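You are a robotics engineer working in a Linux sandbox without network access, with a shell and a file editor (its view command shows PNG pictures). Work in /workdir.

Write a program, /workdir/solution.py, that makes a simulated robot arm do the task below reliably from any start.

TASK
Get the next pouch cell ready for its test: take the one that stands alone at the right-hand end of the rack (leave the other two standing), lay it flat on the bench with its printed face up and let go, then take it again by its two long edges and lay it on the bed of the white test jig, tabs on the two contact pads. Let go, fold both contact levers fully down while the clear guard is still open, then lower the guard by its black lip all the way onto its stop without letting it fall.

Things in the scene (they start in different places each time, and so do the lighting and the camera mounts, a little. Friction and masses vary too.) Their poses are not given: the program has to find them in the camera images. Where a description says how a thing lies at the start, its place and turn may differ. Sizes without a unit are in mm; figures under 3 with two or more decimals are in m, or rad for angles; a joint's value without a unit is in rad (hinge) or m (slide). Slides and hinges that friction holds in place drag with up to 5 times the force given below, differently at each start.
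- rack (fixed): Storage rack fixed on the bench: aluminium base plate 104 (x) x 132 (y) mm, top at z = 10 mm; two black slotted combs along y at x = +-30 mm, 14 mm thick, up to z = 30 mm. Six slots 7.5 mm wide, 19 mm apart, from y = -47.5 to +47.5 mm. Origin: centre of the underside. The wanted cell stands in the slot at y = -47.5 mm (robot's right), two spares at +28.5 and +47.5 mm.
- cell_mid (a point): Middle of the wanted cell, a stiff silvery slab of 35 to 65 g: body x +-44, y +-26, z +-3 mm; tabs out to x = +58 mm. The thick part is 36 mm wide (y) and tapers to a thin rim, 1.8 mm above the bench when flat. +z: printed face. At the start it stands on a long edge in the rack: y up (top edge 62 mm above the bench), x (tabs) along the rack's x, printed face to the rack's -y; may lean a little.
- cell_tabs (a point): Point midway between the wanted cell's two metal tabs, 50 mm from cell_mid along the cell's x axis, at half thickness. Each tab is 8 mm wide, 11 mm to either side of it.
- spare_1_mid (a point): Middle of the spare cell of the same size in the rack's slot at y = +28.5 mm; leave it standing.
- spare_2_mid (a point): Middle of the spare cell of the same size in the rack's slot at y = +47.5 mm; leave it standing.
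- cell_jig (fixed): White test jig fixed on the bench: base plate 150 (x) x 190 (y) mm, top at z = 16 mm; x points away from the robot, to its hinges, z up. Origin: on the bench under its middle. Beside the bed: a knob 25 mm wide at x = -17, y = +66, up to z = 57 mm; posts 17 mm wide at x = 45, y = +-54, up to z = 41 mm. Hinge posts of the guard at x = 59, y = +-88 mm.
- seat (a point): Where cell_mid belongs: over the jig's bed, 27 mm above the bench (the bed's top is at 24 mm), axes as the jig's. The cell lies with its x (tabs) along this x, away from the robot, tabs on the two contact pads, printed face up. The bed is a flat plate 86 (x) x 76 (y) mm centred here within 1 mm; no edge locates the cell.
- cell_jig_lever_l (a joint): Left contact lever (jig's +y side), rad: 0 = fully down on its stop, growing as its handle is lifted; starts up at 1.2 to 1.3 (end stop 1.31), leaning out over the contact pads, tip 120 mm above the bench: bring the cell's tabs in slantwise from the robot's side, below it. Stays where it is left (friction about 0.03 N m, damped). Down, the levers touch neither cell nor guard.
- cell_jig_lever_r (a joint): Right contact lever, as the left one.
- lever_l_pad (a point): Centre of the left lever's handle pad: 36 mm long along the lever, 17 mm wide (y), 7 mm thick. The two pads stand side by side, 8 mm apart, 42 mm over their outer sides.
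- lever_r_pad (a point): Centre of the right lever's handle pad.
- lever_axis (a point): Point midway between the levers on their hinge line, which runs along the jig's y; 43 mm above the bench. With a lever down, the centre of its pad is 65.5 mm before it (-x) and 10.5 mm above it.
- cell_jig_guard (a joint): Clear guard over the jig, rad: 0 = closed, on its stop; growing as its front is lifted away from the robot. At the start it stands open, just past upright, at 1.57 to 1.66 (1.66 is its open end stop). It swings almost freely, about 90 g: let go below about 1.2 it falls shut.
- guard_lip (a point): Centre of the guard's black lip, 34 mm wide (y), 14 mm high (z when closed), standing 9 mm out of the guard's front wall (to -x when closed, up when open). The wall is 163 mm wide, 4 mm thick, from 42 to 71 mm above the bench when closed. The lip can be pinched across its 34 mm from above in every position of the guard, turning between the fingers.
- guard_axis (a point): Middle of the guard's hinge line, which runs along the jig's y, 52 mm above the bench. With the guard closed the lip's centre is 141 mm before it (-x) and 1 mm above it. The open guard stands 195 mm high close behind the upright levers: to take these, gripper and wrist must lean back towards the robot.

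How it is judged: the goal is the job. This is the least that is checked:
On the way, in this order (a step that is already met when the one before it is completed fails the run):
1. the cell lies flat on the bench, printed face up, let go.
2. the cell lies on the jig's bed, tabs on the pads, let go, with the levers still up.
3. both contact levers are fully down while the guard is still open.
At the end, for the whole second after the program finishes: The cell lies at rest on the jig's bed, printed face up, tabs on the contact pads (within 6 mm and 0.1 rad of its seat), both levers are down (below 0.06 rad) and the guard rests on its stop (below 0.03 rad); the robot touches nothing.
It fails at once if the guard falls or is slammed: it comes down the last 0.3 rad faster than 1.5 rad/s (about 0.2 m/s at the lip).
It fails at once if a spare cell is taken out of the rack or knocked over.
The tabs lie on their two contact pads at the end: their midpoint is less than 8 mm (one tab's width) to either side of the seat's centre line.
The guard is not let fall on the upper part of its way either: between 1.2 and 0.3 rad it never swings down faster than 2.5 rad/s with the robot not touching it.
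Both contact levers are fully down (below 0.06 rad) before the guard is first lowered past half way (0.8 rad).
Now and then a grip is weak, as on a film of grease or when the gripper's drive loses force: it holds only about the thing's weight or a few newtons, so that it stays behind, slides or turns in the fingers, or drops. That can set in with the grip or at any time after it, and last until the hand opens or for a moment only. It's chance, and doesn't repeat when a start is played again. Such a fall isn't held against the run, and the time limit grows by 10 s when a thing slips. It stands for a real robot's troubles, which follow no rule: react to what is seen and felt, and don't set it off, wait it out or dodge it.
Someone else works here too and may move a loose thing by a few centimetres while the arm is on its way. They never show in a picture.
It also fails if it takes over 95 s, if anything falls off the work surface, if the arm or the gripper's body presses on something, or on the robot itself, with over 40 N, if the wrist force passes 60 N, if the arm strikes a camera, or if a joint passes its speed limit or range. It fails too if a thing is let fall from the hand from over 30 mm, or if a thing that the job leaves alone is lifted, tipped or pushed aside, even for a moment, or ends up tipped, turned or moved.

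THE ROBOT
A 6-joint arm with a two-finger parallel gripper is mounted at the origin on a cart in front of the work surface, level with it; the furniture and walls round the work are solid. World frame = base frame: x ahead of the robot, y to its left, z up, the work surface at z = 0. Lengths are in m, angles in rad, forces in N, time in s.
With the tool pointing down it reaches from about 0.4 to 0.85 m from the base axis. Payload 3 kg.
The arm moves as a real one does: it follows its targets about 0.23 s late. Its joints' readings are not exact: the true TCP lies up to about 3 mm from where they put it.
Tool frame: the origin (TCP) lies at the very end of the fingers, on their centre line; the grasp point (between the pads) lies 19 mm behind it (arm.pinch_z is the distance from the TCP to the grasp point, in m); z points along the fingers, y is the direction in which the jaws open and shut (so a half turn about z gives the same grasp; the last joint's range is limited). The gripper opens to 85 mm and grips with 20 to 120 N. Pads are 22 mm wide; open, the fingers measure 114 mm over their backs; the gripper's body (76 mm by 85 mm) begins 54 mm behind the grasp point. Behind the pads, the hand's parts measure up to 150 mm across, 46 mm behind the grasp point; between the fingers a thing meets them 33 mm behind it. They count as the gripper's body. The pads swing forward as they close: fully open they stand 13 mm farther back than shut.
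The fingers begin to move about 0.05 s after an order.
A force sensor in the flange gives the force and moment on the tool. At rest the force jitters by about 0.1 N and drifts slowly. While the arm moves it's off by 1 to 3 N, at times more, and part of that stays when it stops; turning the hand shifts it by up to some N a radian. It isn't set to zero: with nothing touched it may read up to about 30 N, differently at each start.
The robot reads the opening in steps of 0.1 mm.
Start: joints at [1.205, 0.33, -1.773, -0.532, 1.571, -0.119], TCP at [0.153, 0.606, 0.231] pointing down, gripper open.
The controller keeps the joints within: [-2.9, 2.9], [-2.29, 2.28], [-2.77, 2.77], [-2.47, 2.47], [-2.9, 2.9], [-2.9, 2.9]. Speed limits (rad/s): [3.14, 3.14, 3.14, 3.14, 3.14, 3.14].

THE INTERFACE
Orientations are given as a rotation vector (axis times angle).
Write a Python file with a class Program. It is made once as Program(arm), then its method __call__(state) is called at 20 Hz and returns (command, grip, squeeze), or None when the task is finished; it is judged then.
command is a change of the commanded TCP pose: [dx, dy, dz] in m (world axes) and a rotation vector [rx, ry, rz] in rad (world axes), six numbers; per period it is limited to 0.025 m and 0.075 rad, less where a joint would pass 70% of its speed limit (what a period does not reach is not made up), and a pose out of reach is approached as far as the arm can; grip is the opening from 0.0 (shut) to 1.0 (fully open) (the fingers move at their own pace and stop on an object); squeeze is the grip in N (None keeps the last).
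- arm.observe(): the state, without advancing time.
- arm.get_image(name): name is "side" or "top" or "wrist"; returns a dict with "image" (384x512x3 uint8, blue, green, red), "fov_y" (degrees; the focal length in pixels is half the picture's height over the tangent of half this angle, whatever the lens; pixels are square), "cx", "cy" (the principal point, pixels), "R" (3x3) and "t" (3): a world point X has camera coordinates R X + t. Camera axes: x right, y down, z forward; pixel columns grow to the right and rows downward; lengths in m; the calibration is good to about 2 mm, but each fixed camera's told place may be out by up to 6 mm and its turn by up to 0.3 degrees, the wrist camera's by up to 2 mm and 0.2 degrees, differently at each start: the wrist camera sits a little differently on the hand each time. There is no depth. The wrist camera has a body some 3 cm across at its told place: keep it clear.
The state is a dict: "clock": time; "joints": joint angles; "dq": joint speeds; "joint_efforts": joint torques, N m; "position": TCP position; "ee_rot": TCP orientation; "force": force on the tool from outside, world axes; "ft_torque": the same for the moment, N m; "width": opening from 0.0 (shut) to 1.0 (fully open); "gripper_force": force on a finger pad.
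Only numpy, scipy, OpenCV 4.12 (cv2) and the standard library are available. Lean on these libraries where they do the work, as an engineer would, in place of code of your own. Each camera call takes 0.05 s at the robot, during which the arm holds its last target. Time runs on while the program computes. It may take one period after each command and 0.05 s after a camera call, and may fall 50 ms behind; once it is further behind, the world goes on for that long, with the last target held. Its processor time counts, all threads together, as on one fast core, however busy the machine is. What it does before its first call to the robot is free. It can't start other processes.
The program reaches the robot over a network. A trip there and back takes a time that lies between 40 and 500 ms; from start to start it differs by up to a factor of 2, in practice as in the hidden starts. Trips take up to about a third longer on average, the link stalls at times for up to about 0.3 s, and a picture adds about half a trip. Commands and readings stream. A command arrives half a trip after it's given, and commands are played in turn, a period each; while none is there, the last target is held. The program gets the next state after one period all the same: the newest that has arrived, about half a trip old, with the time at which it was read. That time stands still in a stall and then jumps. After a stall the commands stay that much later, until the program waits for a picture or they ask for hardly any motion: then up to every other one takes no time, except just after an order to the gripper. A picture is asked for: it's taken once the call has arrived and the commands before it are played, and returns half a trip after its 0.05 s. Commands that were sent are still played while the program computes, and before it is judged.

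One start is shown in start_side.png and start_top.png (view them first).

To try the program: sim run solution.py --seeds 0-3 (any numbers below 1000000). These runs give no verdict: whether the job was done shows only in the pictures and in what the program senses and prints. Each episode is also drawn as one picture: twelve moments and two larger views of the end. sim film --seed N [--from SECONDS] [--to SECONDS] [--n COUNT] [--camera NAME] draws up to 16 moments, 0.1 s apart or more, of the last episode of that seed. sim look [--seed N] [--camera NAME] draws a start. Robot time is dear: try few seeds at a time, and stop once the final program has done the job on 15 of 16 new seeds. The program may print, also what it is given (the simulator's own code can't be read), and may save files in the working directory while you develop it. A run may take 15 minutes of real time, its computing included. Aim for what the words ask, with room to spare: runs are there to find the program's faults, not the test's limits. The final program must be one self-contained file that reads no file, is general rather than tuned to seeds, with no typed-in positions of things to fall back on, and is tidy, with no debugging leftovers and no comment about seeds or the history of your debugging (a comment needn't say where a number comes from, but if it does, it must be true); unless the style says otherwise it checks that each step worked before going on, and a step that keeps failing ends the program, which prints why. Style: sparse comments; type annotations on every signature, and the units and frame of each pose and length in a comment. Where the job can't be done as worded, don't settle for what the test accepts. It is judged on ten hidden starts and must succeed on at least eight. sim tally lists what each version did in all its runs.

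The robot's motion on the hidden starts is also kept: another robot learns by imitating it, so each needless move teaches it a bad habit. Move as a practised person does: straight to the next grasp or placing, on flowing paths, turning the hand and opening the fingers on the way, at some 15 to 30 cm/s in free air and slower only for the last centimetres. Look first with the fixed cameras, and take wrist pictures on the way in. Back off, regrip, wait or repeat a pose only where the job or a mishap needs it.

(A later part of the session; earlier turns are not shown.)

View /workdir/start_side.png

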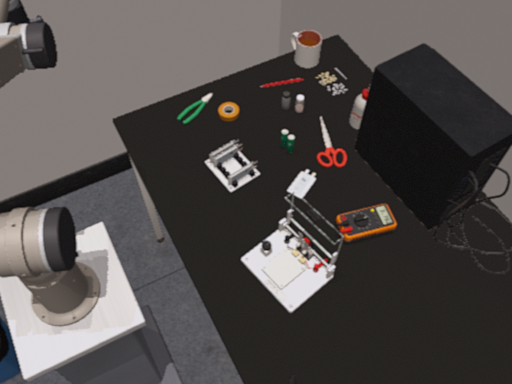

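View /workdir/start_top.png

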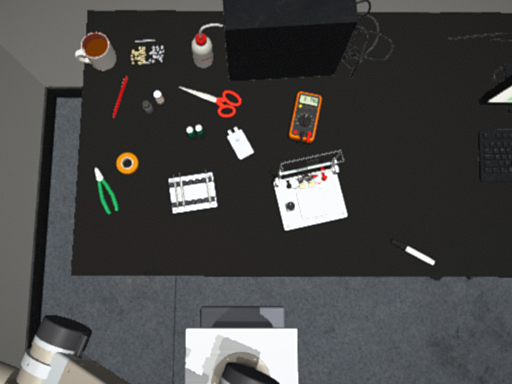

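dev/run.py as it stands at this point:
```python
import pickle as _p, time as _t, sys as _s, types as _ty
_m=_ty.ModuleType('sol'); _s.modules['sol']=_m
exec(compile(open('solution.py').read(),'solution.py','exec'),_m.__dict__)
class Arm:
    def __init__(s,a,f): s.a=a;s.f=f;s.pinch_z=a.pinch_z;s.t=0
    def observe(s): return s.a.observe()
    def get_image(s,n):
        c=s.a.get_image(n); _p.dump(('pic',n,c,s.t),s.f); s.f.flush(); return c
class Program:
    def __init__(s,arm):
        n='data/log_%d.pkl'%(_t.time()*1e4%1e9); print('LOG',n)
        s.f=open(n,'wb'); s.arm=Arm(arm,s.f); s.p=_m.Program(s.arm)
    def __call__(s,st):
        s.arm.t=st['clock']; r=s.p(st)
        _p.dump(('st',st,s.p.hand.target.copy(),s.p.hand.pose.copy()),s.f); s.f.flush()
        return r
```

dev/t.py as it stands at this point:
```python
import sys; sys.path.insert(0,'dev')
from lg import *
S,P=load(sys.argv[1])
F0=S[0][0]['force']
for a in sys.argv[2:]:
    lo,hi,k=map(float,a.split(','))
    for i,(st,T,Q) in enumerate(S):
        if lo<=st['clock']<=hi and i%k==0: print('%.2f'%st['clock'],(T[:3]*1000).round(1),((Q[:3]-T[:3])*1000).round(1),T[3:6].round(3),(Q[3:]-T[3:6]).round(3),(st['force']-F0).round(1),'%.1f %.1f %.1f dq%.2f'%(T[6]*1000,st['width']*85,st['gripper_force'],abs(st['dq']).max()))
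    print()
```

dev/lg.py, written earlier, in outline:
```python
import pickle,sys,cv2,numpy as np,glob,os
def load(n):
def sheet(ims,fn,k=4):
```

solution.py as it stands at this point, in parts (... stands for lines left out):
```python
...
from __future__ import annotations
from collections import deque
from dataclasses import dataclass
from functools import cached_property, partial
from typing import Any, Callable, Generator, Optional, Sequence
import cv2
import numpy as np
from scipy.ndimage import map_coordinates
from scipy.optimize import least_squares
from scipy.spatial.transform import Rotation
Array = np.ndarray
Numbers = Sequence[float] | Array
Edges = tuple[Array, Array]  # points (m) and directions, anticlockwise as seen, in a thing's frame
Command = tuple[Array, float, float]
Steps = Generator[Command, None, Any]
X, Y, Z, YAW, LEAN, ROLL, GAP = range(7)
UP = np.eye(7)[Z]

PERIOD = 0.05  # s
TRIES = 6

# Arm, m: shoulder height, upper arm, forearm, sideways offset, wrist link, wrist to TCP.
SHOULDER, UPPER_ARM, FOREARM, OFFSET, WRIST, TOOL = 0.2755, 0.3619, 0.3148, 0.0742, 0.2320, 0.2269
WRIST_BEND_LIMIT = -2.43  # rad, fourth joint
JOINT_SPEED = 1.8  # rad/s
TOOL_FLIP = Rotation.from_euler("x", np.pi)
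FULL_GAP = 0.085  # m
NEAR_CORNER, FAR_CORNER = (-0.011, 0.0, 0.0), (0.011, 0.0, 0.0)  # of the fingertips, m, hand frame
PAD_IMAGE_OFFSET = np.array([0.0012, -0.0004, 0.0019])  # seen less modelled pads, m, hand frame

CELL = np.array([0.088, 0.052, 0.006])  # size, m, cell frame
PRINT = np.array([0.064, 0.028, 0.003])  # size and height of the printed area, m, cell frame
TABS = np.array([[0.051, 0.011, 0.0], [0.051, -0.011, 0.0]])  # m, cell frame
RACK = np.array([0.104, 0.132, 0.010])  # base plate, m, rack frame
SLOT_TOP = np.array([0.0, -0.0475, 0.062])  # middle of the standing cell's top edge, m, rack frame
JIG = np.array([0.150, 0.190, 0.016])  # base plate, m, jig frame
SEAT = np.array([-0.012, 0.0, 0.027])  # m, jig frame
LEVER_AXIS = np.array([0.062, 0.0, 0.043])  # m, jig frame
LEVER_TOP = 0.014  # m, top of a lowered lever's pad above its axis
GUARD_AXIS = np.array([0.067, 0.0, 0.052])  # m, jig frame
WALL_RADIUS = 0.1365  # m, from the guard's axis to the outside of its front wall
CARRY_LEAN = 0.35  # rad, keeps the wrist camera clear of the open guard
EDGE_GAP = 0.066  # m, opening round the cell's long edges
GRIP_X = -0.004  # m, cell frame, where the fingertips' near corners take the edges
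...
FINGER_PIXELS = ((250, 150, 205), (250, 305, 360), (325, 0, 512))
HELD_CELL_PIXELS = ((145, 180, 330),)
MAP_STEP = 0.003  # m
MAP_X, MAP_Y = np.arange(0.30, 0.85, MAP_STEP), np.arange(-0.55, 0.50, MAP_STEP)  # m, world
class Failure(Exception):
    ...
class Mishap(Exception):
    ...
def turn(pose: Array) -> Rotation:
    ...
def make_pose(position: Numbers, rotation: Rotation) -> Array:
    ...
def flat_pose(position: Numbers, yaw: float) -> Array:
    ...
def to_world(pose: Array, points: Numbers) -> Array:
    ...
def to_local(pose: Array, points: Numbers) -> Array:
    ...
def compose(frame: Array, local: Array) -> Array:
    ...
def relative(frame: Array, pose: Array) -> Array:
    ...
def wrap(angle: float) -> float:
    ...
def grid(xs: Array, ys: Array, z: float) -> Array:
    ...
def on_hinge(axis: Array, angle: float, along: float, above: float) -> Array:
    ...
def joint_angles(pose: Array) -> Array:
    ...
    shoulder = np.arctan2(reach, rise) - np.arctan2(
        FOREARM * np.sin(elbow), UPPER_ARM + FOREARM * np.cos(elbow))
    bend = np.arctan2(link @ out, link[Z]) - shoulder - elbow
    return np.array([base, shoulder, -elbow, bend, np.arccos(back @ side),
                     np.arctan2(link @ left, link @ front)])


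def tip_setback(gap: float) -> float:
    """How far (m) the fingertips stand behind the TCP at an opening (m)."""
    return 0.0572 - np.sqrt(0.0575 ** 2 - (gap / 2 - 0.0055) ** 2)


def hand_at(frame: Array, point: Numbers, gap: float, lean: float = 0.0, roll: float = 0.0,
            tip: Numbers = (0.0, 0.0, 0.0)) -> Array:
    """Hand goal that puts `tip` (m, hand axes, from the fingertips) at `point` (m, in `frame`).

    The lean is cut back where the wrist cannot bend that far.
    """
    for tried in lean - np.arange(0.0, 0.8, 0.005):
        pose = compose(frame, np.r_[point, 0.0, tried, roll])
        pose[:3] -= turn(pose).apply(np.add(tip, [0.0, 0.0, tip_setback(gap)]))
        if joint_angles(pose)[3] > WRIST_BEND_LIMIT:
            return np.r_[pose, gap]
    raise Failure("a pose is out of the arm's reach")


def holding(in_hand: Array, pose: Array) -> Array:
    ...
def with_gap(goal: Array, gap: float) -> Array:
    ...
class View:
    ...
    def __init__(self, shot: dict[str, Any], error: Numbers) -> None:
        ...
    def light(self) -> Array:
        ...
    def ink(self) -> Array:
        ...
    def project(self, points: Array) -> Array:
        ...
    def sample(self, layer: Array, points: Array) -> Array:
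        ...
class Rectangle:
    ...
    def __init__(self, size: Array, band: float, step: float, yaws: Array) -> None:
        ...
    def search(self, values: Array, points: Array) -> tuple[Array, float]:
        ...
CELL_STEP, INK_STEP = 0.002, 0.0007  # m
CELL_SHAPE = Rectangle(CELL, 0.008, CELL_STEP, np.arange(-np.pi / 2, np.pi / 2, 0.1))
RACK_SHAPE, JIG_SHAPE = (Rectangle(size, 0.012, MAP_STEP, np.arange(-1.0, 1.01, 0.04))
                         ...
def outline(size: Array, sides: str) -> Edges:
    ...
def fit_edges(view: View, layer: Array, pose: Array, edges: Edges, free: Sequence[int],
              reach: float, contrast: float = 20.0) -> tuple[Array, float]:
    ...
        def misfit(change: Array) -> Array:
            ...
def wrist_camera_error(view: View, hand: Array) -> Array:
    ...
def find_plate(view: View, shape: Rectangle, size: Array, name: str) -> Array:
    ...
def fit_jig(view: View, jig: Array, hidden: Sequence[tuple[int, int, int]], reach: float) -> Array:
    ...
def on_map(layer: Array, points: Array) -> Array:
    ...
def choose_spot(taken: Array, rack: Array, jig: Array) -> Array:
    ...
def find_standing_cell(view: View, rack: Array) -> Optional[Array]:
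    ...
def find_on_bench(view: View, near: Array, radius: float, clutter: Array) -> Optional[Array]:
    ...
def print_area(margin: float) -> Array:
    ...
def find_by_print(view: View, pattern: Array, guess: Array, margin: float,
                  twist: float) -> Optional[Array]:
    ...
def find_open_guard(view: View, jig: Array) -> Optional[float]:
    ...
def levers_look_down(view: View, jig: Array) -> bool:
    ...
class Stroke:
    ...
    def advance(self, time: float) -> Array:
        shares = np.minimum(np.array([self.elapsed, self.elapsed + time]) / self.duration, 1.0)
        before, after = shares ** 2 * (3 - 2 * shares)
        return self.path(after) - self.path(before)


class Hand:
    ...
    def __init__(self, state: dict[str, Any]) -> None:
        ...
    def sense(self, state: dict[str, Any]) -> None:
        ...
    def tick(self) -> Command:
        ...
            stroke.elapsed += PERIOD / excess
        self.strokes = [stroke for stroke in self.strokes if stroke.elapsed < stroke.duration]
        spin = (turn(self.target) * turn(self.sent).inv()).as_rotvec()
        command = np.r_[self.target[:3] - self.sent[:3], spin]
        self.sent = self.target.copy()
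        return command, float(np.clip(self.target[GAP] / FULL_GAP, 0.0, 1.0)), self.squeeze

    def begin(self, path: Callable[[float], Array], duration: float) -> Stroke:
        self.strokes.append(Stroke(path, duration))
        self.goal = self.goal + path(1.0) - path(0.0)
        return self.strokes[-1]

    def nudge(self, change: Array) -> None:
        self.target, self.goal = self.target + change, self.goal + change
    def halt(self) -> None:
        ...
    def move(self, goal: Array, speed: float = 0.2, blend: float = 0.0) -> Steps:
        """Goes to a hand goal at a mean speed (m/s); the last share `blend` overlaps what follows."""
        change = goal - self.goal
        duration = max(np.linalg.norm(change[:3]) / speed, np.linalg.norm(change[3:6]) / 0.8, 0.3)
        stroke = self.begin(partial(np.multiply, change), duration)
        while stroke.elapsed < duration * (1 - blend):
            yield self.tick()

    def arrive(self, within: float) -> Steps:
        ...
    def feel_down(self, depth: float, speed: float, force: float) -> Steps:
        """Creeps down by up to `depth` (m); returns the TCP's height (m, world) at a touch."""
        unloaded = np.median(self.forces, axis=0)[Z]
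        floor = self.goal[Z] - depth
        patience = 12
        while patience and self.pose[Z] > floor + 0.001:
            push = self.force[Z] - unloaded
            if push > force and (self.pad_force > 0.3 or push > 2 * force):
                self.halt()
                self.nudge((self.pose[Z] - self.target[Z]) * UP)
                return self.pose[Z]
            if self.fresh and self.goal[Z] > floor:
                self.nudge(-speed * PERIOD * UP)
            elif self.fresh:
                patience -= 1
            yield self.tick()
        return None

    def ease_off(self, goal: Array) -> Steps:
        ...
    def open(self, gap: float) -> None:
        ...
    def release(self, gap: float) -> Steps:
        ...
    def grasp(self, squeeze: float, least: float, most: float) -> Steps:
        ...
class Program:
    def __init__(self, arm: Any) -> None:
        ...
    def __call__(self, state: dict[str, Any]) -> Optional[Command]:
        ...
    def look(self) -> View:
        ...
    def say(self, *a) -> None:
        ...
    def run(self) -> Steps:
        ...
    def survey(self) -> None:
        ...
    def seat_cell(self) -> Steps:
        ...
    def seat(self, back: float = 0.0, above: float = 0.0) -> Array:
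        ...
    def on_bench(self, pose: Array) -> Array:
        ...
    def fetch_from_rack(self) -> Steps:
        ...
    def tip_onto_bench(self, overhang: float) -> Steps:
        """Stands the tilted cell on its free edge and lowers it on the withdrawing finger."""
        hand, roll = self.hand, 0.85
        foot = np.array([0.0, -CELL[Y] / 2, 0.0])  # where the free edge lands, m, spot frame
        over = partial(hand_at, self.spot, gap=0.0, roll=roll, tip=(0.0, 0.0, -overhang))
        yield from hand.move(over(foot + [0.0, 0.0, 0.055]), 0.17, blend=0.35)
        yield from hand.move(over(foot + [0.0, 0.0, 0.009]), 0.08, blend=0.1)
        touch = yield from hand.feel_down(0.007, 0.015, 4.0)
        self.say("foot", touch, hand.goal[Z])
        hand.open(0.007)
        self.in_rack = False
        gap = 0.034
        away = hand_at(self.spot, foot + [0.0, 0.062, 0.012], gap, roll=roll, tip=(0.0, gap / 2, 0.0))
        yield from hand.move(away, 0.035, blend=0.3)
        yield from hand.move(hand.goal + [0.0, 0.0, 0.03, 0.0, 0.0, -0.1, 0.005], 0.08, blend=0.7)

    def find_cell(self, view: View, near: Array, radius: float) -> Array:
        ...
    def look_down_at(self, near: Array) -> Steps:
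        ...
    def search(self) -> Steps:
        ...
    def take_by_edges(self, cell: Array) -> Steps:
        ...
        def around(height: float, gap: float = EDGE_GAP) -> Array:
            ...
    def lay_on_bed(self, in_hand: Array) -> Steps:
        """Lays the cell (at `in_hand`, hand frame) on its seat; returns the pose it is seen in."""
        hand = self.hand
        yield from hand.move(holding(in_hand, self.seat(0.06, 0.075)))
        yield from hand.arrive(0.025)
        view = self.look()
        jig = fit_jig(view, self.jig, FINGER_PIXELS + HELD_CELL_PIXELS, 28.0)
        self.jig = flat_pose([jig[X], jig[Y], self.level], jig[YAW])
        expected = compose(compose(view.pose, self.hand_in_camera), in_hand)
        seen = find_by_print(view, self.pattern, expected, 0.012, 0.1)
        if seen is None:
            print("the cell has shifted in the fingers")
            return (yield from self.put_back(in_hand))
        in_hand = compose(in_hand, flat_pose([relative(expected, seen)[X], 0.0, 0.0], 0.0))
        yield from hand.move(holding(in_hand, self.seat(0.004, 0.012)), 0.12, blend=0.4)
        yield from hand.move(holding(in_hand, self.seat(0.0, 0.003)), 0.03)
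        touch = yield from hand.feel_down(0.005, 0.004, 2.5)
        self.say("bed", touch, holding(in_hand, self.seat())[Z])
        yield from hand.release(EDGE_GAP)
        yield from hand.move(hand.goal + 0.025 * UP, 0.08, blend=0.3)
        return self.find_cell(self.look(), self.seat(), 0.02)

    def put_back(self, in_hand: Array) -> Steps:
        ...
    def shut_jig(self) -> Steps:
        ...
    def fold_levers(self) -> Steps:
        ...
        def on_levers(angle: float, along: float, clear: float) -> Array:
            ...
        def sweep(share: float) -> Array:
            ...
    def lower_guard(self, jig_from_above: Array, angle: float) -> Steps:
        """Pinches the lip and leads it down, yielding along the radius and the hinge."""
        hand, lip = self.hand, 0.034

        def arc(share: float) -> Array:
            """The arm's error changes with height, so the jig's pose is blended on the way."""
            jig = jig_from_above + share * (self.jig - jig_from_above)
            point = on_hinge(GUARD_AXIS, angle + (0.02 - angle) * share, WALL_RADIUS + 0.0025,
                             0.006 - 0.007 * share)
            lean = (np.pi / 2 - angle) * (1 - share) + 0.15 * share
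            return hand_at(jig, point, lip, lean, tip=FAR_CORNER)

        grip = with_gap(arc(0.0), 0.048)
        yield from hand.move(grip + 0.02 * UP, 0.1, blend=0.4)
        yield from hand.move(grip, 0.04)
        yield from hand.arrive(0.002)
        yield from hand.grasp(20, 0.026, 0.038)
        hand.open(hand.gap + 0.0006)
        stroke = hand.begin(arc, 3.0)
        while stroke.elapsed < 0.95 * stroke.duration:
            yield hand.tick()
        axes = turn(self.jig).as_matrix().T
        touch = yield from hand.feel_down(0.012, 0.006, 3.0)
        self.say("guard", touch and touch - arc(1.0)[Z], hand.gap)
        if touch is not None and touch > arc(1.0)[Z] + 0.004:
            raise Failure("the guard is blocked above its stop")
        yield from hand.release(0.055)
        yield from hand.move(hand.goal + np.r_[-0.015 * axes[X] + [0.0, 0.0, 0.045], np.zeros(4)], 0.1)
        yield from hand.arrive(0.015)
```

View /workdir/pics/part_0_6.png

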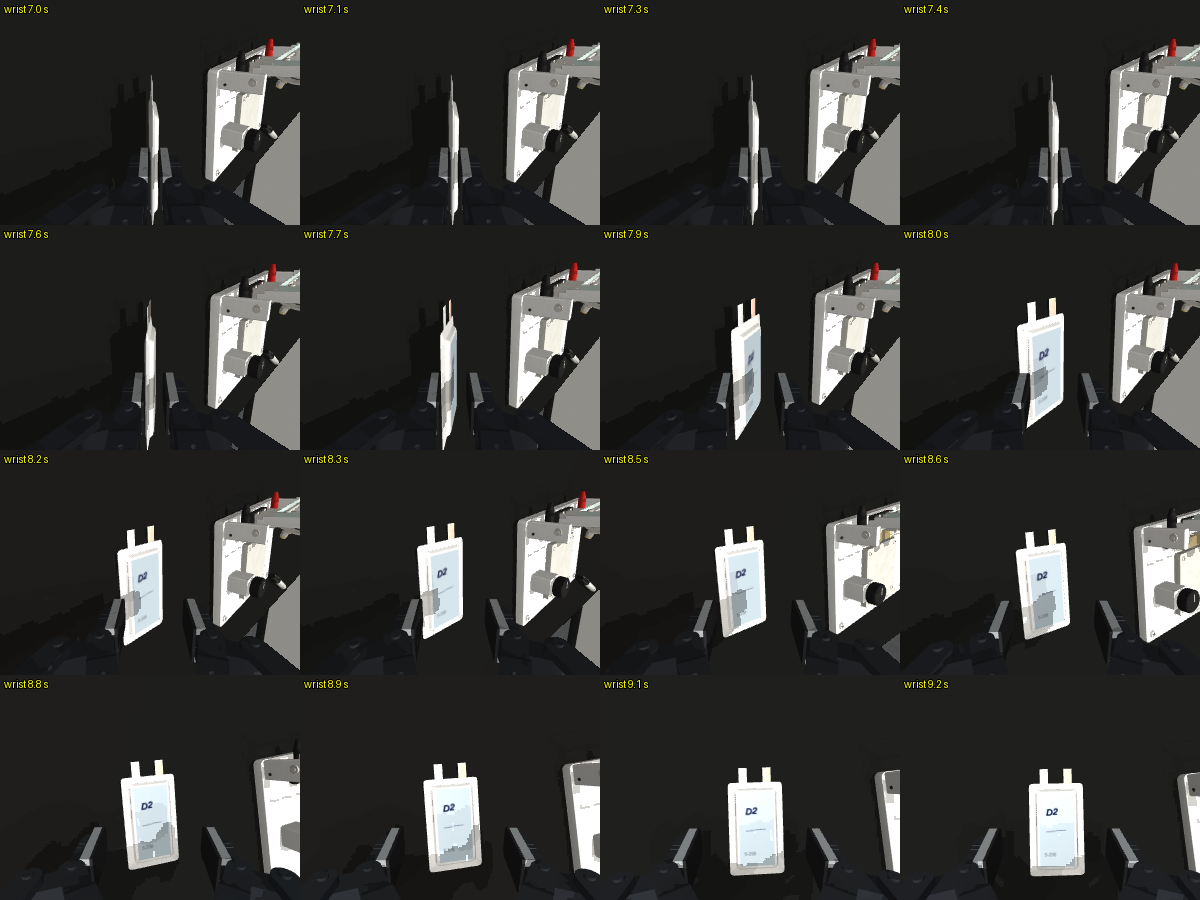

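```bash
cd /workdir; python3 - <<'E'
exec(open('dev/ed.py').read())
rep("shares = np.minimum(np.array([self.elapsed, self.elapsed + time]) / self.duration, 1.0)","shares = np.clip(np.array([self.elapsed, self.elapsed + time]) / self.duration, 0.0, 1.0)")
rep('''    def begin(self, path: Callable[[float], Array], duration: float) -> Stroke:
        self.strokes.append(Stroke(path, duration))''','''    def begin(self, path: Callable[[float], Array], duration: float, delay: float = 0.0) -> Stroke:
        self.strokes.append(Stroke(path, duration, -delay))''')
rep('''        stroke = self.begin(partial(np.multiply, change), duration)
''','''        stroke = self.begin(partial(np.multiply, with_gap(change, 0.0)), duration)
        if abs(change[GAP]) > 1e-6:
            self.begin(partial(np.multiply, with_gap(np.zeros(7), change[GAP])), duration, FINGER_LEAD)
''')
rep("FULL_GAP = 0.085  # m\n","FULL_GAP = 0.085  # m\nFINGER_LEAD = 0.2  # s by which the fingers answer sooner than the arm\nPAD_STIFFNESS = 24e3  # N of pad force per m of gap\n")
rep("                self.nudge(-speed * PERIOD * UP)","                lagging = self.pose[Z] - self.target[Z] > 0.0028\n                self.nudge(-speed * PERIOD * (0.4 if lagging else 1.0) * UP)")
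rep("hand.feel_down(0.007, 0.015, 4.0)","hand.feel_down(0.006, 0.03, 4.0)")
rep("foot + [0.0, 0.0, 0.009]","foot + [0.0, 0.0, 0.008]")
cut("        grip = with_gap(arc(0.0), 0.048)","        touch = yield from hand.feel_down(0.012",'''        # Arriving along the arc spares the joints a reversal once the lip is held.
        behind = with_gap(arc(-0.035), 0.048)
        yield from hand.move(behind + 0.02 * UP, 0.1, blend=0.4)
        yield from hand.move(behind + 0.001 * UP, 0.045, blend=0.45)
        yield from hand.move(with_gap(arc(0.0), 0.048), 0.02)
        yield from hand.arrive(0.003)
        yield from hand.grasp(20, 0.026, 0.038)
        hand.open(hand.gap + (hand.pad_force - 10) / PAD_STIFFNESS)
        stroke = hand.begin(arc, 3.0)
        while stroke.elapsed < 0.95 * stroke.duration:
            if hand.pad_force < 0.1:
                raise Mishap("the lip slipped out")
            yield hand.tick()
        axes = turn(self.jig).as_matrix().T
''')
rep("        yield from hand.move(holding(in_hand, self.seat(0.06, 0.075)))\n",'''        lookouts = [holding(in_hand, self.seat(back, 0.075)) for back in (0.06, 0.052, 0.045)]
        yield from hand.move(next(filter(in_reach, lookouts), lookouts[-1]))
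''')
rep("        if joint_angles(pose)[3] > WRIST_BEND_LIMIT:","        if in_reach(pose):")
rep("def tip_setback",'''def in_reach(pose: Array) -> bool:
    return bool((joint_angles(pose)[2:4] > FOLD_LIMITS).all())


def tip_setback''')
rep("WRIST_BEND_LIMIT = -2.43  # rad, fourth joint","FOLD_LIMITS = (-2.75, -2.43)  # rad, third and fourth joint")
rep("where the wrist cannot bend that far","where the arm cannot fold that far")
save()
E
sim run dev/run.py --seeds 6,8-14 | grep -v -e '^   *\(bench\|ink\|cam\|jig\|gap\|levers\)' -e ' ink ' -e drawn
```

```text
seed 6: ran (30.69 s, 0.08 s of it while the program computed)
  peaks (forces smoothed over 0.04 s; joint_speed as a share of its limit): {'wrist_N': 26.22, 'joint_speed': 0.53}
  printed:
    LOG data/log_180044559.pkl
    0.0 coarse [ 0.399  0.284  0.    -0.12 ] [ 0.483 -0.277  0.     0.12 ] [ 0.5   -0.057  0.    -0.   ]
    2.69 rack [ 0.4002  0.2869  0.     -0.1231] 0.8438 [ 0.004  -0.0486  0.062 ] [ 0.0956 -0.0451  0.2652] 0.0038
    7.38 foot None 0.0245
    11.78 level -0.0029
    16.45 bed 0.0252 0.0227
    16.84 seated [-0.0007  0.      0.     -0.02   -0.     -0.    ]
    20.84 lever 0.7 0.0009
       guard 1.6300000000000003 152.937926530838 0.3123982548713684
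    28.49 guard 0.0007 0.0336
    done
seed 8: ran (30.92 s, 0.42 s of it while the program computed)
  peaks (forces smoothed over 0.04 s; joint_speed as a share of its limit): {'wrist_N': 26.13, 'joint_speed': 0.53}
  printed:
    LOG data/log_180044613.pkl
    0.0 coarse [0.45  0.248 0.    0.24 ] [ 0.498 -0.226  0.     0.2  ] [ 0.5   -0.006  0.     0.2  ]
    3.17 rack [0.4525 0.2502 0.     0.2456] 0.875 [ 0.0026 -0.0491  0.062 ] [ 0.0932 -0.0453  0.2642] 0.0
    7.54 foot None 0.0245
    12.15 level -0.0028
    16.76 bed 0.0249 0.0227
    17.16 seated [ 0.    0.    0.   -0.02 -0.   -0.  ]
    21.04 lever 0.7 0.0009
       guard 1.6540000000000004 147.91721057891846 0.326891228556633
    28.53 guard 0.0017 0.0335
    done
seed 9: ran (18.42 s, 1.0 s of it while the program computed)
  peaks (forces smoothed over 0.04 s; joint_speed as a share of its limit): {'wrist_N': 22.04, 'joint_speed': 0.41}
  printed:
    LOG data/log_180048224.pkl
    0.0 coarse [0.579 0.209 0.    0.48 ] [ 0.423 -0.265  0.     0.24 ] [ 0.5   -0.035  0.     0.2  ]
    3.78 rack [0.5709 0.2049 0.     0.4968] 0.8229 [ 0.0011 -0.0487  0.062 ] [ 0.1056 -0.0446  0.2647] 0.0039
    7.96 foot None 0.0245
    12.41 level -0.0028
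    15.0 s: the grip was lost
    stopped: the cell is lost, or does not lie where it can be taken
seed 10: ran (32.42 s, 0.6 s of it while the program computed)
  peaks (forces smoothed over 0.04 s; joint_speed as a share of its limit): {'wrist_N': 29.27, 'joint_speed': 0.43}
  printed:
    LOG data/log_180045412.pkl
    0.0 coarse [ 0.474  0.212  0.    -0.28 ] [ 0.543 -0.31   0.     0.32 ] [ 0.51 -0.06  0.   -0.  ]
    3.4 rack [ 0.4756  0.2076  0.     -0.2638] 0.8854 [-0.0022 -0.0485  0.062 ] [ 0.0928 -0.0424  0.2662] 0.0019
    8.37 foot None 0.0245
    13.27 level -0.0027
    18.04 bed 0.0253 0.0228
    18.49 seated [ 0.  0.  0.  0. -0. -0.]
    22.24 lever 0.7 0.001
       guard 1.5980000000000003 125.1587643623352 0.3380681723356247
    30.12 guard 0.0004 0.0336
    done
seed 11: ran (31.19 s, 0.36 s of it while the program computed)
  peaks (forces smoothed over 0.04 s; joint_speed as a share of its limit): {'wrist_N': 30.22, 'joint_speed': 0.54}
  printed:
    LOG data/log_181070135.pkl
    0.0 coarse [0.39 0.29 0.   0.2 ] [ 0.444 -0.268  0.     0.16 ] [ 0.5   -0.038  0.     0.2  ]
    2.68 rack [0.3988 0.2898 0.     0.1992] 0.875 [-0.006  -0.0485  0.062 ] [ 0.0898 -0.0393  0.2675] -0.0003
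    7.83 foot None 0.0245
    12.28 level -0.0028
    17.44 bed 0.0251 0.0228
    17.89 seated [-0.     -0.0007  0.      0.     -0.     -0.    ]
    22.06 lever 0.7 0.0008
       guard 1.6660000000000004 97.8181037902832 0.3240084648132324
    28.93 guard 0.003 0.0335
    done
seed 12: ran (18.65 s, 1.48 s of it while the program computed)
  peaks (forces smoothed over 0.04 s; joint_speed as a share of its limit): {'wrist_N': 53.6, 'joint_speed': 0.58}
  printed:
    LOG data/log_181072789.pkl
    0.0 coarse [ 0.537  0.203  0.    -0.64 ] [ 0.438 -0.181  0.     0.   ] [ 0.55  -0.001  0.    -0.5  ]
    3.52 rack [ 0.5379  0.1989  0.     -0.6525] 0.8958 [-0.0036 -0.0489  0.062 ] [ 0.0918 -0.0406  0.2638] -0.0003
    7.99 foot 0.0255 0.0255
    12.58 level -0.0024
    14.9 s: the grip was lost
    stopped: the cell is lost, or does not lie where it can be taken
seed 13: ran (32.22 s, 0.26 s of it while the program computed)
  peaks (forces smoothed over 0.04 s; joint_speed as a share of its limit): {'wrist_N': 49.78, 'joint_speed': 0.44}
  printed:
    LOG data/log_181197783.pkl
    0.0 coarse [0.414 0.287 0.    0.36 ] [ 0.585 -0.292  0.     0.16 ] [ 0.52  -0.072  0.     0.2  ]
    2.88 rack [0.4088 0.284  0.     0.3768] 0.8125 [-0.0072 -0.0483  0.062 ] [ 0.1007 -0.0426  0.2631] 0.0034
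    7.62 foot None 0.0245
    12.02 level -0.0027
    16.89 bed 0.0243 0.0228
    17.29 seated [-0.0007 -0.      0.      0.     -0.     -0.    ]
    21.14 lever 0.7 0.0009
       guard 1.5940000000000003 124.38216543197632 0.27891458570957184
    29.82 guard 0.0004 0.0335
    done
seed 14: ran (29.89 s, 0.19 s of it while the program computed)
  peaks (forces smoothed over 0.04 s; joint_speed as a share of its limit): {'wrist_N': 21.99, 'joint_speed': 0.57}
  printed:
    LOG data/log_181364485.pkl
    0.0 coarse [0.402 0.311 0.    0.72 ] [ 0.471 -0.175  0.     0.04 ] [0.5   0.045 0.    0.2  ]
    2.71 rack [0.4054 0.3041 0.     0.692 ] 0.7708 [-0.0009 -0.0486  0.062 ] [ 0.1005 -0.031   0.2645] 0.0
    6.99 foot None 0.0245
    11.38 level -0.0028
    15.96 bed 0.025 0.0227
    16.56 seated [-0.0007 -0.      0.      0.     -0.     -0.    ]
    20.7 lever 0.685 0.0006
       guard 1.6140000000000003 94.83527362346649 0.2842590659856796
    27.54 guard 0.0003 0.0336
    done
8 run
```

```bash
cd /workdir; python3 dev/t.py 180048224 12.9,15.6,2;python3 dev/t.py 181072789 12.9,15.6,2; python3 - <<'E'
import sys; sys.path.insert(0,'/workdir/dev')
from lg import *
o=[]
for n in ('180048224','181072789'):
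    S,P=load(n);o+=[P[i][1]['image'] for i in (0,4,-2,-1)]
sheet(o,'/workdir/pics/a.png',4)
plot(load('181197783')[0],'/workdir/pics/b.png')
E
sim film --seed 12 --from 13.5 --to 15.3 --n 16 --camera wrist
```

View /workdir/pics/a.png

View /workdir/pics/b.png

```text
12.96 [505.8 -35.4  -1.3] [ 2.3  0.3 -1.3] [0.185 0.35  0.   ] [0.001 0.007 0.003] [-1.8 -1.8 -0. ] 0.0 66.0 0.0 dq0.06
13.06 [505.8 -35.4  -1.3] [ 1.4  0.6 -0.4] [0.185 0.35  0.   ] [0.001 0.005 0.001] [-1.8 -1.9 -1. ] 0.0 66.0 0.0 dq0.04
13.16 [505.8 -35.4  -1.3] [0.9 0.5 0.2] [0.185 0.35  0.   ] [0.001 0.003 0.002] [-2.2 -2.2 -0.9] 0.0 56.6 0.0 dq0.03
13.26 [505.8 -35.4  -1.3] [0.8 0.5 0.8] [0.185 0.35  0.   ] [0.001 0.004 0.002] [-4.  -1.7  5.4] 0.0 46.9 24.8 dq0.02
13.36 [505.8 -35.4  -0.1] [ 0.8  0.5 -0.1] [0.185 0.35  0.   ] [0.001 0.004 0.002] [-3.9 -1.4  3.4] 0.0 46.3 24.8 dq0.00
13.46 [505.8 -35.4   8.1] [ 0.8  0.5 -8.3] [0.185 0.35  0.   ] [0.001 0.004 0.002] [-2.8 -1.8  2.4] 0.0 46.2 25.1 dq0.01
13.55 [505.8 -35.4  21.3] [  0.7   0.5 -21.5] [0.185 0.35  0.   ] [0.    0.003 0.001] [-0.5 -2.5  3.1] 0.0 46.1 26.0 dq0.02
13.62 [505.8 -35.4  36.1] [  0.2   0.7 -36. ] [0.185 0.35  0.   ] [0.    0.001 0.   ] [-2.3 -1.9 -2.6] 0.0 45.8 25.7 dq0.09
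13.76 [503.8 -38.8  49.9] [  2.    4.1 -42.8] [0.186 0.35  0.   ] [-0.001  0.     0.   ] [-1.9 -1.3 -2.4] 0.0 45.5 25.7 dq0.32
13.86 [498.2 -48.3  59.7] [  7.9  13.5 -44.9] [0.188 0.35  0.   ] [-0.003  0.001  0.   ] [-2.1 -1.7 -2.1] 0.0 45.5 25.7 dq0.30
13.96 [489.5 -62.9  63.4] [ 16.6  28.1 -39.5] [0.191 0.35  0.   ] [-0.006  0.001  0.   ] [-1.7 -2.1 -2.3] 0.0 45.5 25.7 dq0.43
14.06 [478.3 -81.6  66.6] [ 27.3  46.9 -31.2] [0.195 0.35  0.   ] [-0.01  0.    0.  ] [-1.8 -2.1 -1.3] 0.0 45.4 25.7 dq0.50
14.16 [ 465.3 -103.5   70.3] [ 37.7  64.3 -23.5] [0.2  0.35 0.  ] [-0.012 -0.001  0.004] [-1.3 -1.1 -1.9] 0.0 45.4 25.7 dq0.45
14.26 [ 451.1 -127.6   74.4] [ 46.7  79.5 -18.9] [0.206 0.35  0.   ] [-0.015 -0.002  0.005] [-2.  -0.8 -1.9] 0.0 45.4 25.7 dq0.32
14.36 [ 436.1 -152.8   78.7] [ 53.9  91.3 -17.4] [0.211 0.35  0.   ] [-0.017 -0.002  0.005] [-0.9 -0.9 -1.1] 0.0 45.4 25.7 dq0.46
14.45 [ 421.  -178.3   83.1] [ 59.7 100.7 -17.7] [0.217 0.35  0.   ] [-0.019 -0.003  0.005] [-1.9 -1.4 -0.7] 0.0 45.4 25.7 dq0.57
14.56 [ 406.3 -202.9   87.3] [ 61.5 102.9 -17.4] [0.223 0.35  0.   ] [-0.02  -0.004  0.005] [-0.3 -0.7 -1.6] 0.0 45.4 25.7 dq0.68
14.64 [ 392.8 -225.8   91.2] [ 64.  106.7 -17.8] [0.228 0.35  0.   ] [-0.021 -0.004  0.004] [-0.9 -1.6 -1. ] 0.0 45.4 25.7 dq0.74
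14.76 [ 380.8 -245.9   94.6] [ 59.6  98.3 -16.3] [0.232 0.35  0.   ] [-0.019 -0.005  0.004] [-2.  -1.4 -1.8] 0.0 45.4 25.7 dq0.79
14.86 [ 371.1 -262.2   97.4] [ 55.5  93.1 -15.3] [0.236 0.35  0.   ] [-0.014 -0.001 -0.005] [-4.9 23.9  0.8] 0.0 45.4 39.7 dq0.75
14.96 [ 364.2 -273.9   99.4] [ 47.6  78.1 -13. ] [0.239 0.35  0.   ] [-0.014 -0.006  0.002] [-2.4 -2.4 -0.8] 0.0 43.1 0.0 dq0.74
15.05 [ 364.2 -273.9   99.4] [35.1 57.1 -9.5] [0.239 0.35  0.   ] [-0.01  -0.006  0.002] [-1.5 -0.4 -0.2] 50.3 28.8 0.0 dq0.73
15.16 [ 364.2 -273.9   99.4] [20.1 37.7 -7.3] [0.239 0.35  0.   ] [-0.007 -0.009 -0.004] [-1.  -2.9 -0.6] 50.3 11.4 0.0 dq0.68
15.25 [ 364.2 -273.9   99.4] [10.3 23.7 -5.4] [0.239 0.35  0.   ] [-0.005 -0.009 -0.006] [-1.8 -2.4 -1. ] 50.3 8.1 0.0 dq0.54
15.36 [ 364.2 -273.9   99.4] [ 3.4 13.  -3.4] [0.239 0.35  0.   ] [-0.003 -0.009 -0.006] [-1.6 -1.4 -1. ] 50.3 24.1 0.0 dq0.27
15.45 [ 364.2 -273.9  101.8] [ 1.2  7.8 -4.4] [0.239 0.35  0.   ] [-0.001 -0.006 -0.005] [-1.9 -1.5 -1.2] 50.3 37.8 0.0 dq0.13
15.56 [ 364.2 -273.9  116.4] [  0.3   4.  -17.8] [0.239 0.35  0.   ] [-0.    -0.003 -0.003] [-1.5 -1.6 -0.7] 50.3 50.2 0.0 dq0.05

12.97 [555.3  -6.9  -0.9] [ 1.5 -0.4 -4. ] [-0.53  0.35  0.  ] [-0.     0.004  0.   ] [-6.6  3.7  7.1] 66.0 66.0 3.5 dq0.02
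13.07 [555.3  -6.9  -0.9] [ 2.5 -0.5 -1.9] [-0.53  0.35  0.  ] [-0.001  0.008 -0.002] [0.6 1.5 0.2] 66.0 66.0 0.0 dq0.06
13.18 [555.3  -6.9  -0.9] [ 1.7 -0.4 -0.6] [-0.53  0.35  0.  ] [-0.002  0.006 -0.001] [ 0.4  1.9 -0.4] 0.0 66.0 0.0 dq0.05
13.28 [555.3  -6.9  -0.9] [ 1.1 -0.4  0. ] [-0.53  0.35  0.  ] [-0.001  0.004 -0.   ] [ 0.3  1.9 -0.2] 0.0 65.4 0.0 dq0.03
13.38 [555.3  -6.9  -0.9] [ 0.7 -0.3  0.4] [-0.53  0.35  0.  ] [-0.001  0.003 -0.   ] [ 0.5  1.9 -0.3] 0.0 51.8 0.2 dq0.02
13.47 [555.3  -6.9  -0.9] [ 0.9 -0.4  1.1] [-0.53  0.35  0.  ] [-0.001  0.004 -0.   ] [-0.9  2.7  5.6] 0.0 46.3 24.7 dq0.01
13.58 [555.3  -6.9   3.5] [ 0.9 -0.4 -3.2] [-0.53  0.35  0.  ] [-0.001  0.004 -0.001] [-1.1  2.6  4.9] 0.0 45.9 24.8 dq0.00
13.68 [555.3  -6.9  14.6] [  0.9  -0.4 -14.3] [-0.53  0.35  0.  ] [-0.001  0.004 -0.001] [-1.3  2.4  4.8] 0.0 45.9 24.8 dq0.00
13.78 [555.3  -6.9  29.1] [  0.6  -0.4 -28.5] [-0.53  0.35  0.  ] [-0.001  0.004 -0.   ] [0.5 1.8 0.9] 0.0 45.5 25.4 dq0.05
13.88 [554.4  -7.8  43.7] [  0.9   0.5 -40.3] [-0.528  0.35  -0.   ] [-0.003  0.001  0.001] [ 0.8  1.2 -0.4] 0.0 44.9 25.6 dq0.20
13.97 [548.3 -14.1  56.4] [  7.    6.9 -45.7] [-0.508  0.35  -0.   ] [-0.023  0.001  0.001] [ 1.1  1.7 -2. ] 0.0 44.9 25.6 dq0.34
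14.08 [537.2 -25.8  63.6] [ 18.4  18.5 -40.6] [-0.473  0.35  -0.   ] [-0.058  0.002  0.001] [ 1.4  1.3 -1.3] 0.0 44.9 25.6 dq0.45
14.18 [522.1 -41.5  67.3] [ 32.6  33.6 -32.3] [-0.425  0.35  -0.   ] [-0.108  0.003  0.001] [-0.2  0.8 -0.1] 0.0 44.9 25.6 dq0.46
14.28 [504.1 -60.3  71.8] [ 46.5  48.  -24.3] [-0.368  0.35  -0.   ] [-0.151  0.003  0.002] [0.9 2.3 0.8] 0.0 44.9 25.6 dq0.36
14.38 [484.4 -80.9  76.7] [ 55.9  59.4 -22.1] [-0.305  0.35  -0.   ] [-0.184 -0.007  0.006] [ 1.   2.2 -0.4] 0.0 44.9 25.6 dq0.61
14.48 [ 464.  -102.2   81.8] [ 64.   67.6 -20.9] [-0.24  0.35 -0.  ] [-0.21  -0.007  0.005] [ 1.   2.2 -0.4] 0.0 44.9 25.6 dq0.85
14.58 [ 444.  -123.    86.7] [ 68.4  71.8 -20.9] [-0.177  0.35  -0.   ] [-0.224 -0.009  0.004] [ 0.9  2.8 -0.9] 0.0 44.9 25.6 dq1.05
14.68 [ 425.6 -142.3   91.3] [ 70.5  73.7 -21.2] [-0.118  0.35  -0.   ] [-0.231 -0.011  0.003] [-0.1  2.2 -0.7] 0.0 44.9 25.6 dq1.22
14.77 [ 409.7 -158.9   95.2] [ 70.2  77.9 -21. ] [-0.067  0.35  -0.   ] [-0.22  -0.013 -0.017] [ 5.7 41.   0.4] 0.0 44.9 47.7 dq1.32
14.88 [ 397.6 -171.5   98.3] [ 60.   67.6 -18.1] [-0.029  0.35  -0.   ] [-0.186 -0.012 -0.018] [1.5 3.9 1.2] 0.0 41.2 0.0 dq1.16
14.98 [ 397.6 -171.5   98.3] [ 39.8  41.5 -12.9] [-0.029  0.35  -0.   ] [-0.133 -0.014  0.   ] [-0.6  0.8 -0.6] 49.8 25.5 0.0 dq1.27
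15.07 [ 397.6 -171.5   98.3] [24.7 25.1 -8.1] [-0.029  0.35  -0.   ] [-0.085 -0.011 -0.001] [-0.8  0.6 -1. ] 49.8 10.9 0.0 dq1.15
15.18 [ 397.6 -171.5   98.3] [11.8 10.7 -2.3] [-0.029  0.35  -0.   ] [-0.042 -0.004  0.003] [-1.7  0.9 -0.2] 49.8 25.4 0.0 dq0.66
15.27 [ 397.6 -171.5  100.7] [ 5.9  5.1 -3.3] [-0.029  0.35  -0.   ] [-0.024 -0.003  0.003] [-0.3  0.8  0.4] 49.8 37.7 0.0 dq0.37
15.38 [ 397.6 -171.5  115.3] [  2.2   1.8 -16.8] [-0.029  0.35  -0.   ] [-0.011 -0.001  0.002] [ 0.   1.9 -0.3] 49.8 49.7 0.0 dq0.16
15.48 [ 397.4 -171.5  132.4] [  1.1   0.8 -33.5] [-0.029  0.346 -0.   ] [-0.005  0.004  0.001] [ 0.5  2.3 -0.1] 49.8 49.8 0.0 dq0.07
15.58 [ 396.4 -171.2  140.7] [  1.6  -0.  -38.6] [-0.029  0.322 -0.   ] [-0.003  0.028  0.001] [ 0.1  2.3 -1.3] 49.8 49.8 0.0 dq0.47

picture: /workdir/pics/part_1_12.png
```

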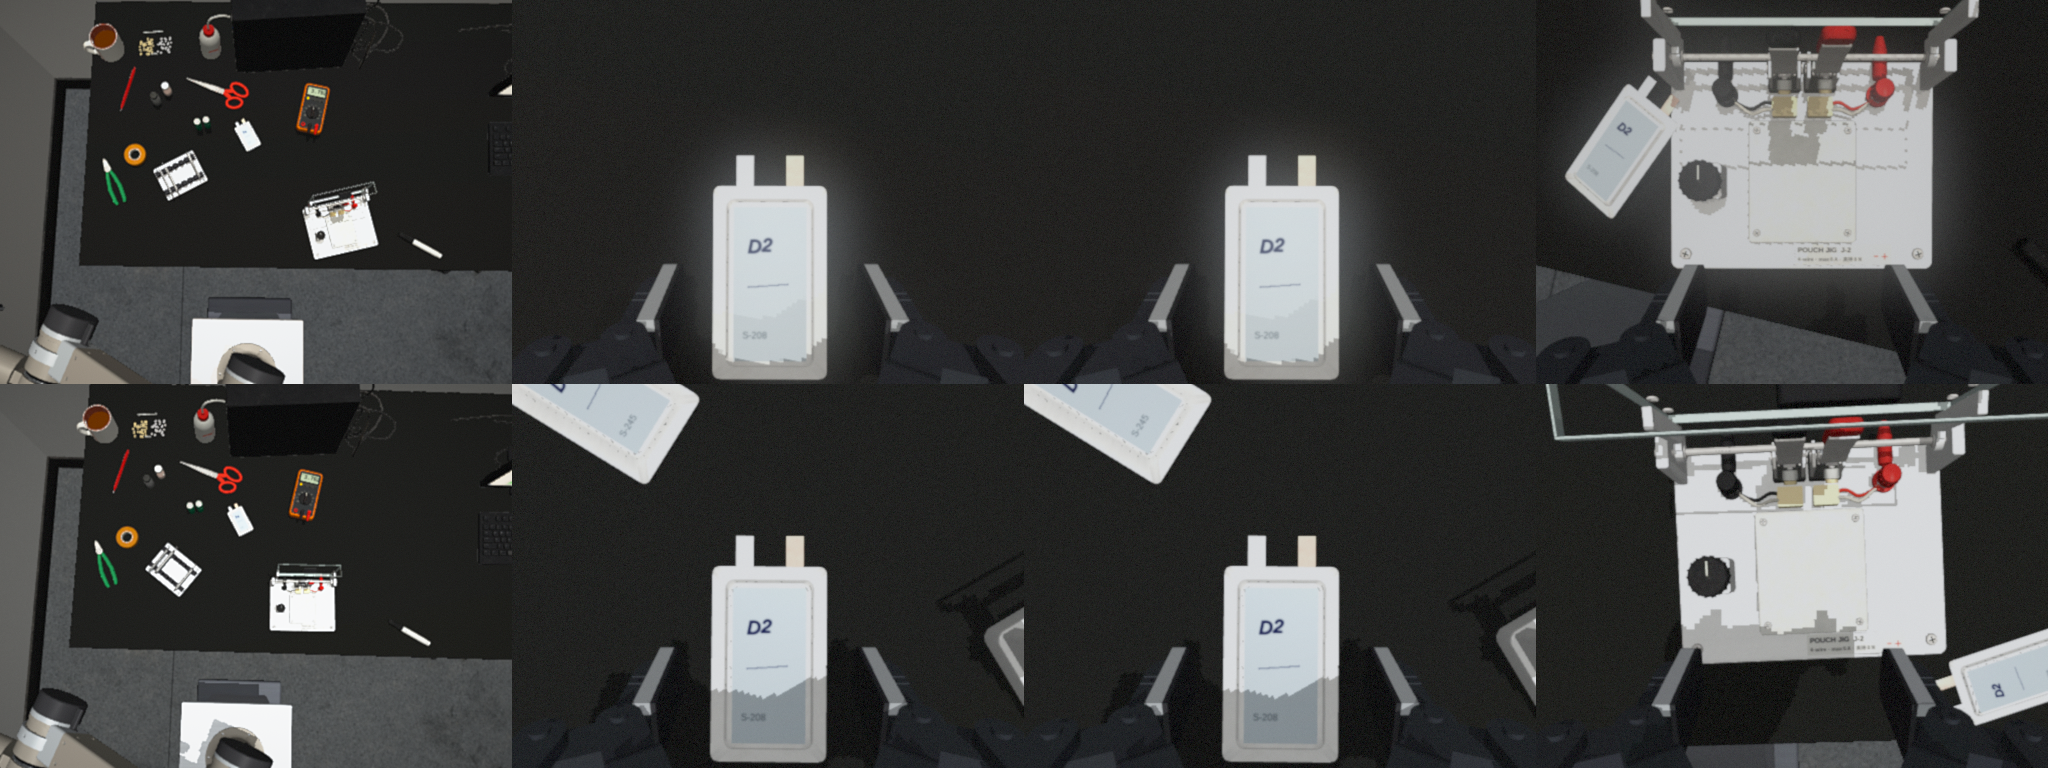

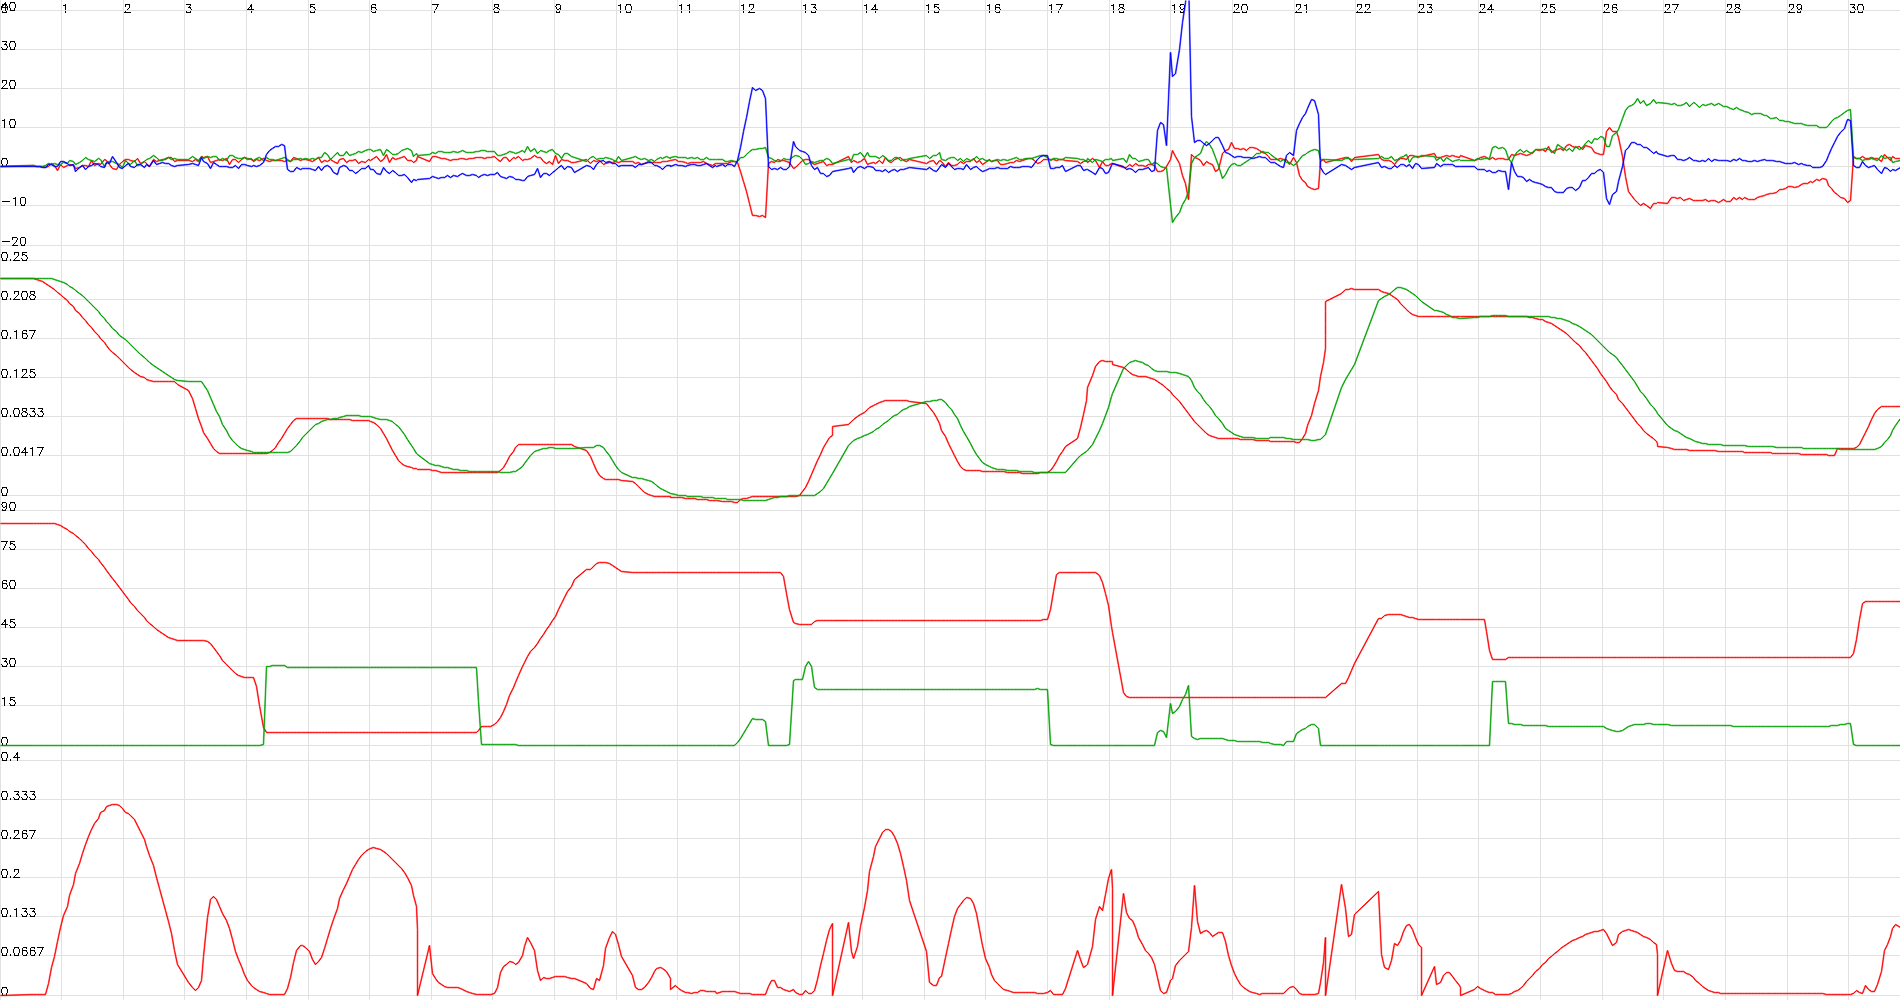

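```bash
cd /workdir; cat > dev/hook.py <<'E'
import sys; sys.path.insert(0,'dev')
from lg import *
from solution import *
import solution,io,contextlib
for n in sys.argv[1:]:
    S,P=load(n);e0=np.zeros(3)
    with contextlib.redirect_stdout(io.StringIO()):
        e=wrist_camera_error(View(P[1][1],e0),S[0][2]);jig=find_plate(View(P[0][1],e0),JIG_SHAPE,JIG,'')
        jig=fit_jig(View(P[5][1],e),jig,FINGER_PIXELS+HELD_CELL_PIXELS,28)
    print(n,jig[:4]);o=[];F0=None
    for st,T,Q in S:
        if P[6][2]+1<st['clock']<P[7][2]-2.5:
            c=to_local(jig,to_world(Q,NEAR_CORNER))-LEVER_AXIS;a=1.3
            u,nn=-np.cos(a)*c[0]+np.sin(a)*c[2],np.sin(a)*c[0]+np.cos(a)*c[2]-.014
            if F0 is None:F0=st['force']
            if nn>-.016 and u>.07:o.append('(%.0f,%.1f|%.0f)'%(u*1000,nn*1000,np.linalg.norm(st['force']-F0)))
    print(*o)
E
python3 dev/hook.py 181197783 180044559 180044613 180045412 181070135 181364485
```

```text
181197783 [ 0.5843 -0.2965 -0.0012  0.1377]
(97,-12.9|2) (96,-8.2|2) (93,-4.4|2) (90,-1.2|1) (88,0.3|1) (85,1.6|3) (82,2.4|2) (81,2.8|10) (81,3.1|12) (81,3.2|12) (81,3.2|7) (80,2.2|32) (80,1.6|29) (81,-1.4|29) (81,-4.3|34) (81,-8.2|39) (81,-11.1|44) (81,-14.8|51)
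180044559 [ 0.483  -0.2766 -0.0014  0.1144]
(96,-14.0|1) (94,-9.0|1) (92,-4.4|1) (90,-1.9|1) (87,0.2|1) (85,1.6|1) (82,2.5|2) (80,2.7|1) (79,2.3|1) (78,2.1|1) (78,2.2|1) (78,1.6|0) (77,-1.0|4) (77,-3.7|9) (77,-7.9|13) (76,-11.8|11)
180044613 [ 0.5012 -0.2268 -0.0013  0.1969]
(96,-12.4|1) (94,-7.1|1) (92,-3.6|1) (89,-1.0|1) (87,0.5|0) (84,1.8|2) (82,2.4|1) (80,2.5|2) (79,2.2|1) (78,2.0|1) (78,2.1|1) (78,0.8|2) (77,-1.5|5) (77,-5.0|9) (76,-9.0|7) (76,-13.1|7)
180045412 [ 0.5476 -0.3165 -0.0012  0.3023]
(95,-13.0|0) (94,-7.7|1) (91,-3.3|1) (89,-0.8|1) (86,1.0|1) (83,2.1|1) (81,2.7|2) (80,2.9|3) (79,3.1|6) (79,3.0|6) (79,3.1|4) (78,2.6|6) (77,0.0|6) (77,-3.1|14) (77,-6.5|13) (76,-9.3|11)
181070135 [ 0.4522 -0.2697 -0.0011  0.1583]
(96,-13.6|2) (94,-8.2|2) (93,-5.4|2) (90,-2.0|2) (88,-0.3|2) (84,1.3|1) (82,2.1|1) (81,2.2|1) (79,1.9|2) (78,1.8|1) (78,1.8|2) (78,1.2|5) (77,-1.3|5) (77,-3.6|11) (77,-6.7|9) (76,-12.8|7)
181364485 [ 0.4734 -0.1831 -0.002   0.0585]
(98,-12.9|2) (97,-8.0|1) (95,-4.2|2) (92,-1.3|3) (89,0.8|3) (86,2.1|4) (83,3.0|3) (82,3.2|2) (81,3.1|7) (80,2.9|8) (80,2.6|7) (80,2.2|9) (79,0.2|12) (79,-2.3|8) (78,-5.8|11) (78,-9.6|10) (77,-13.7|9)
```

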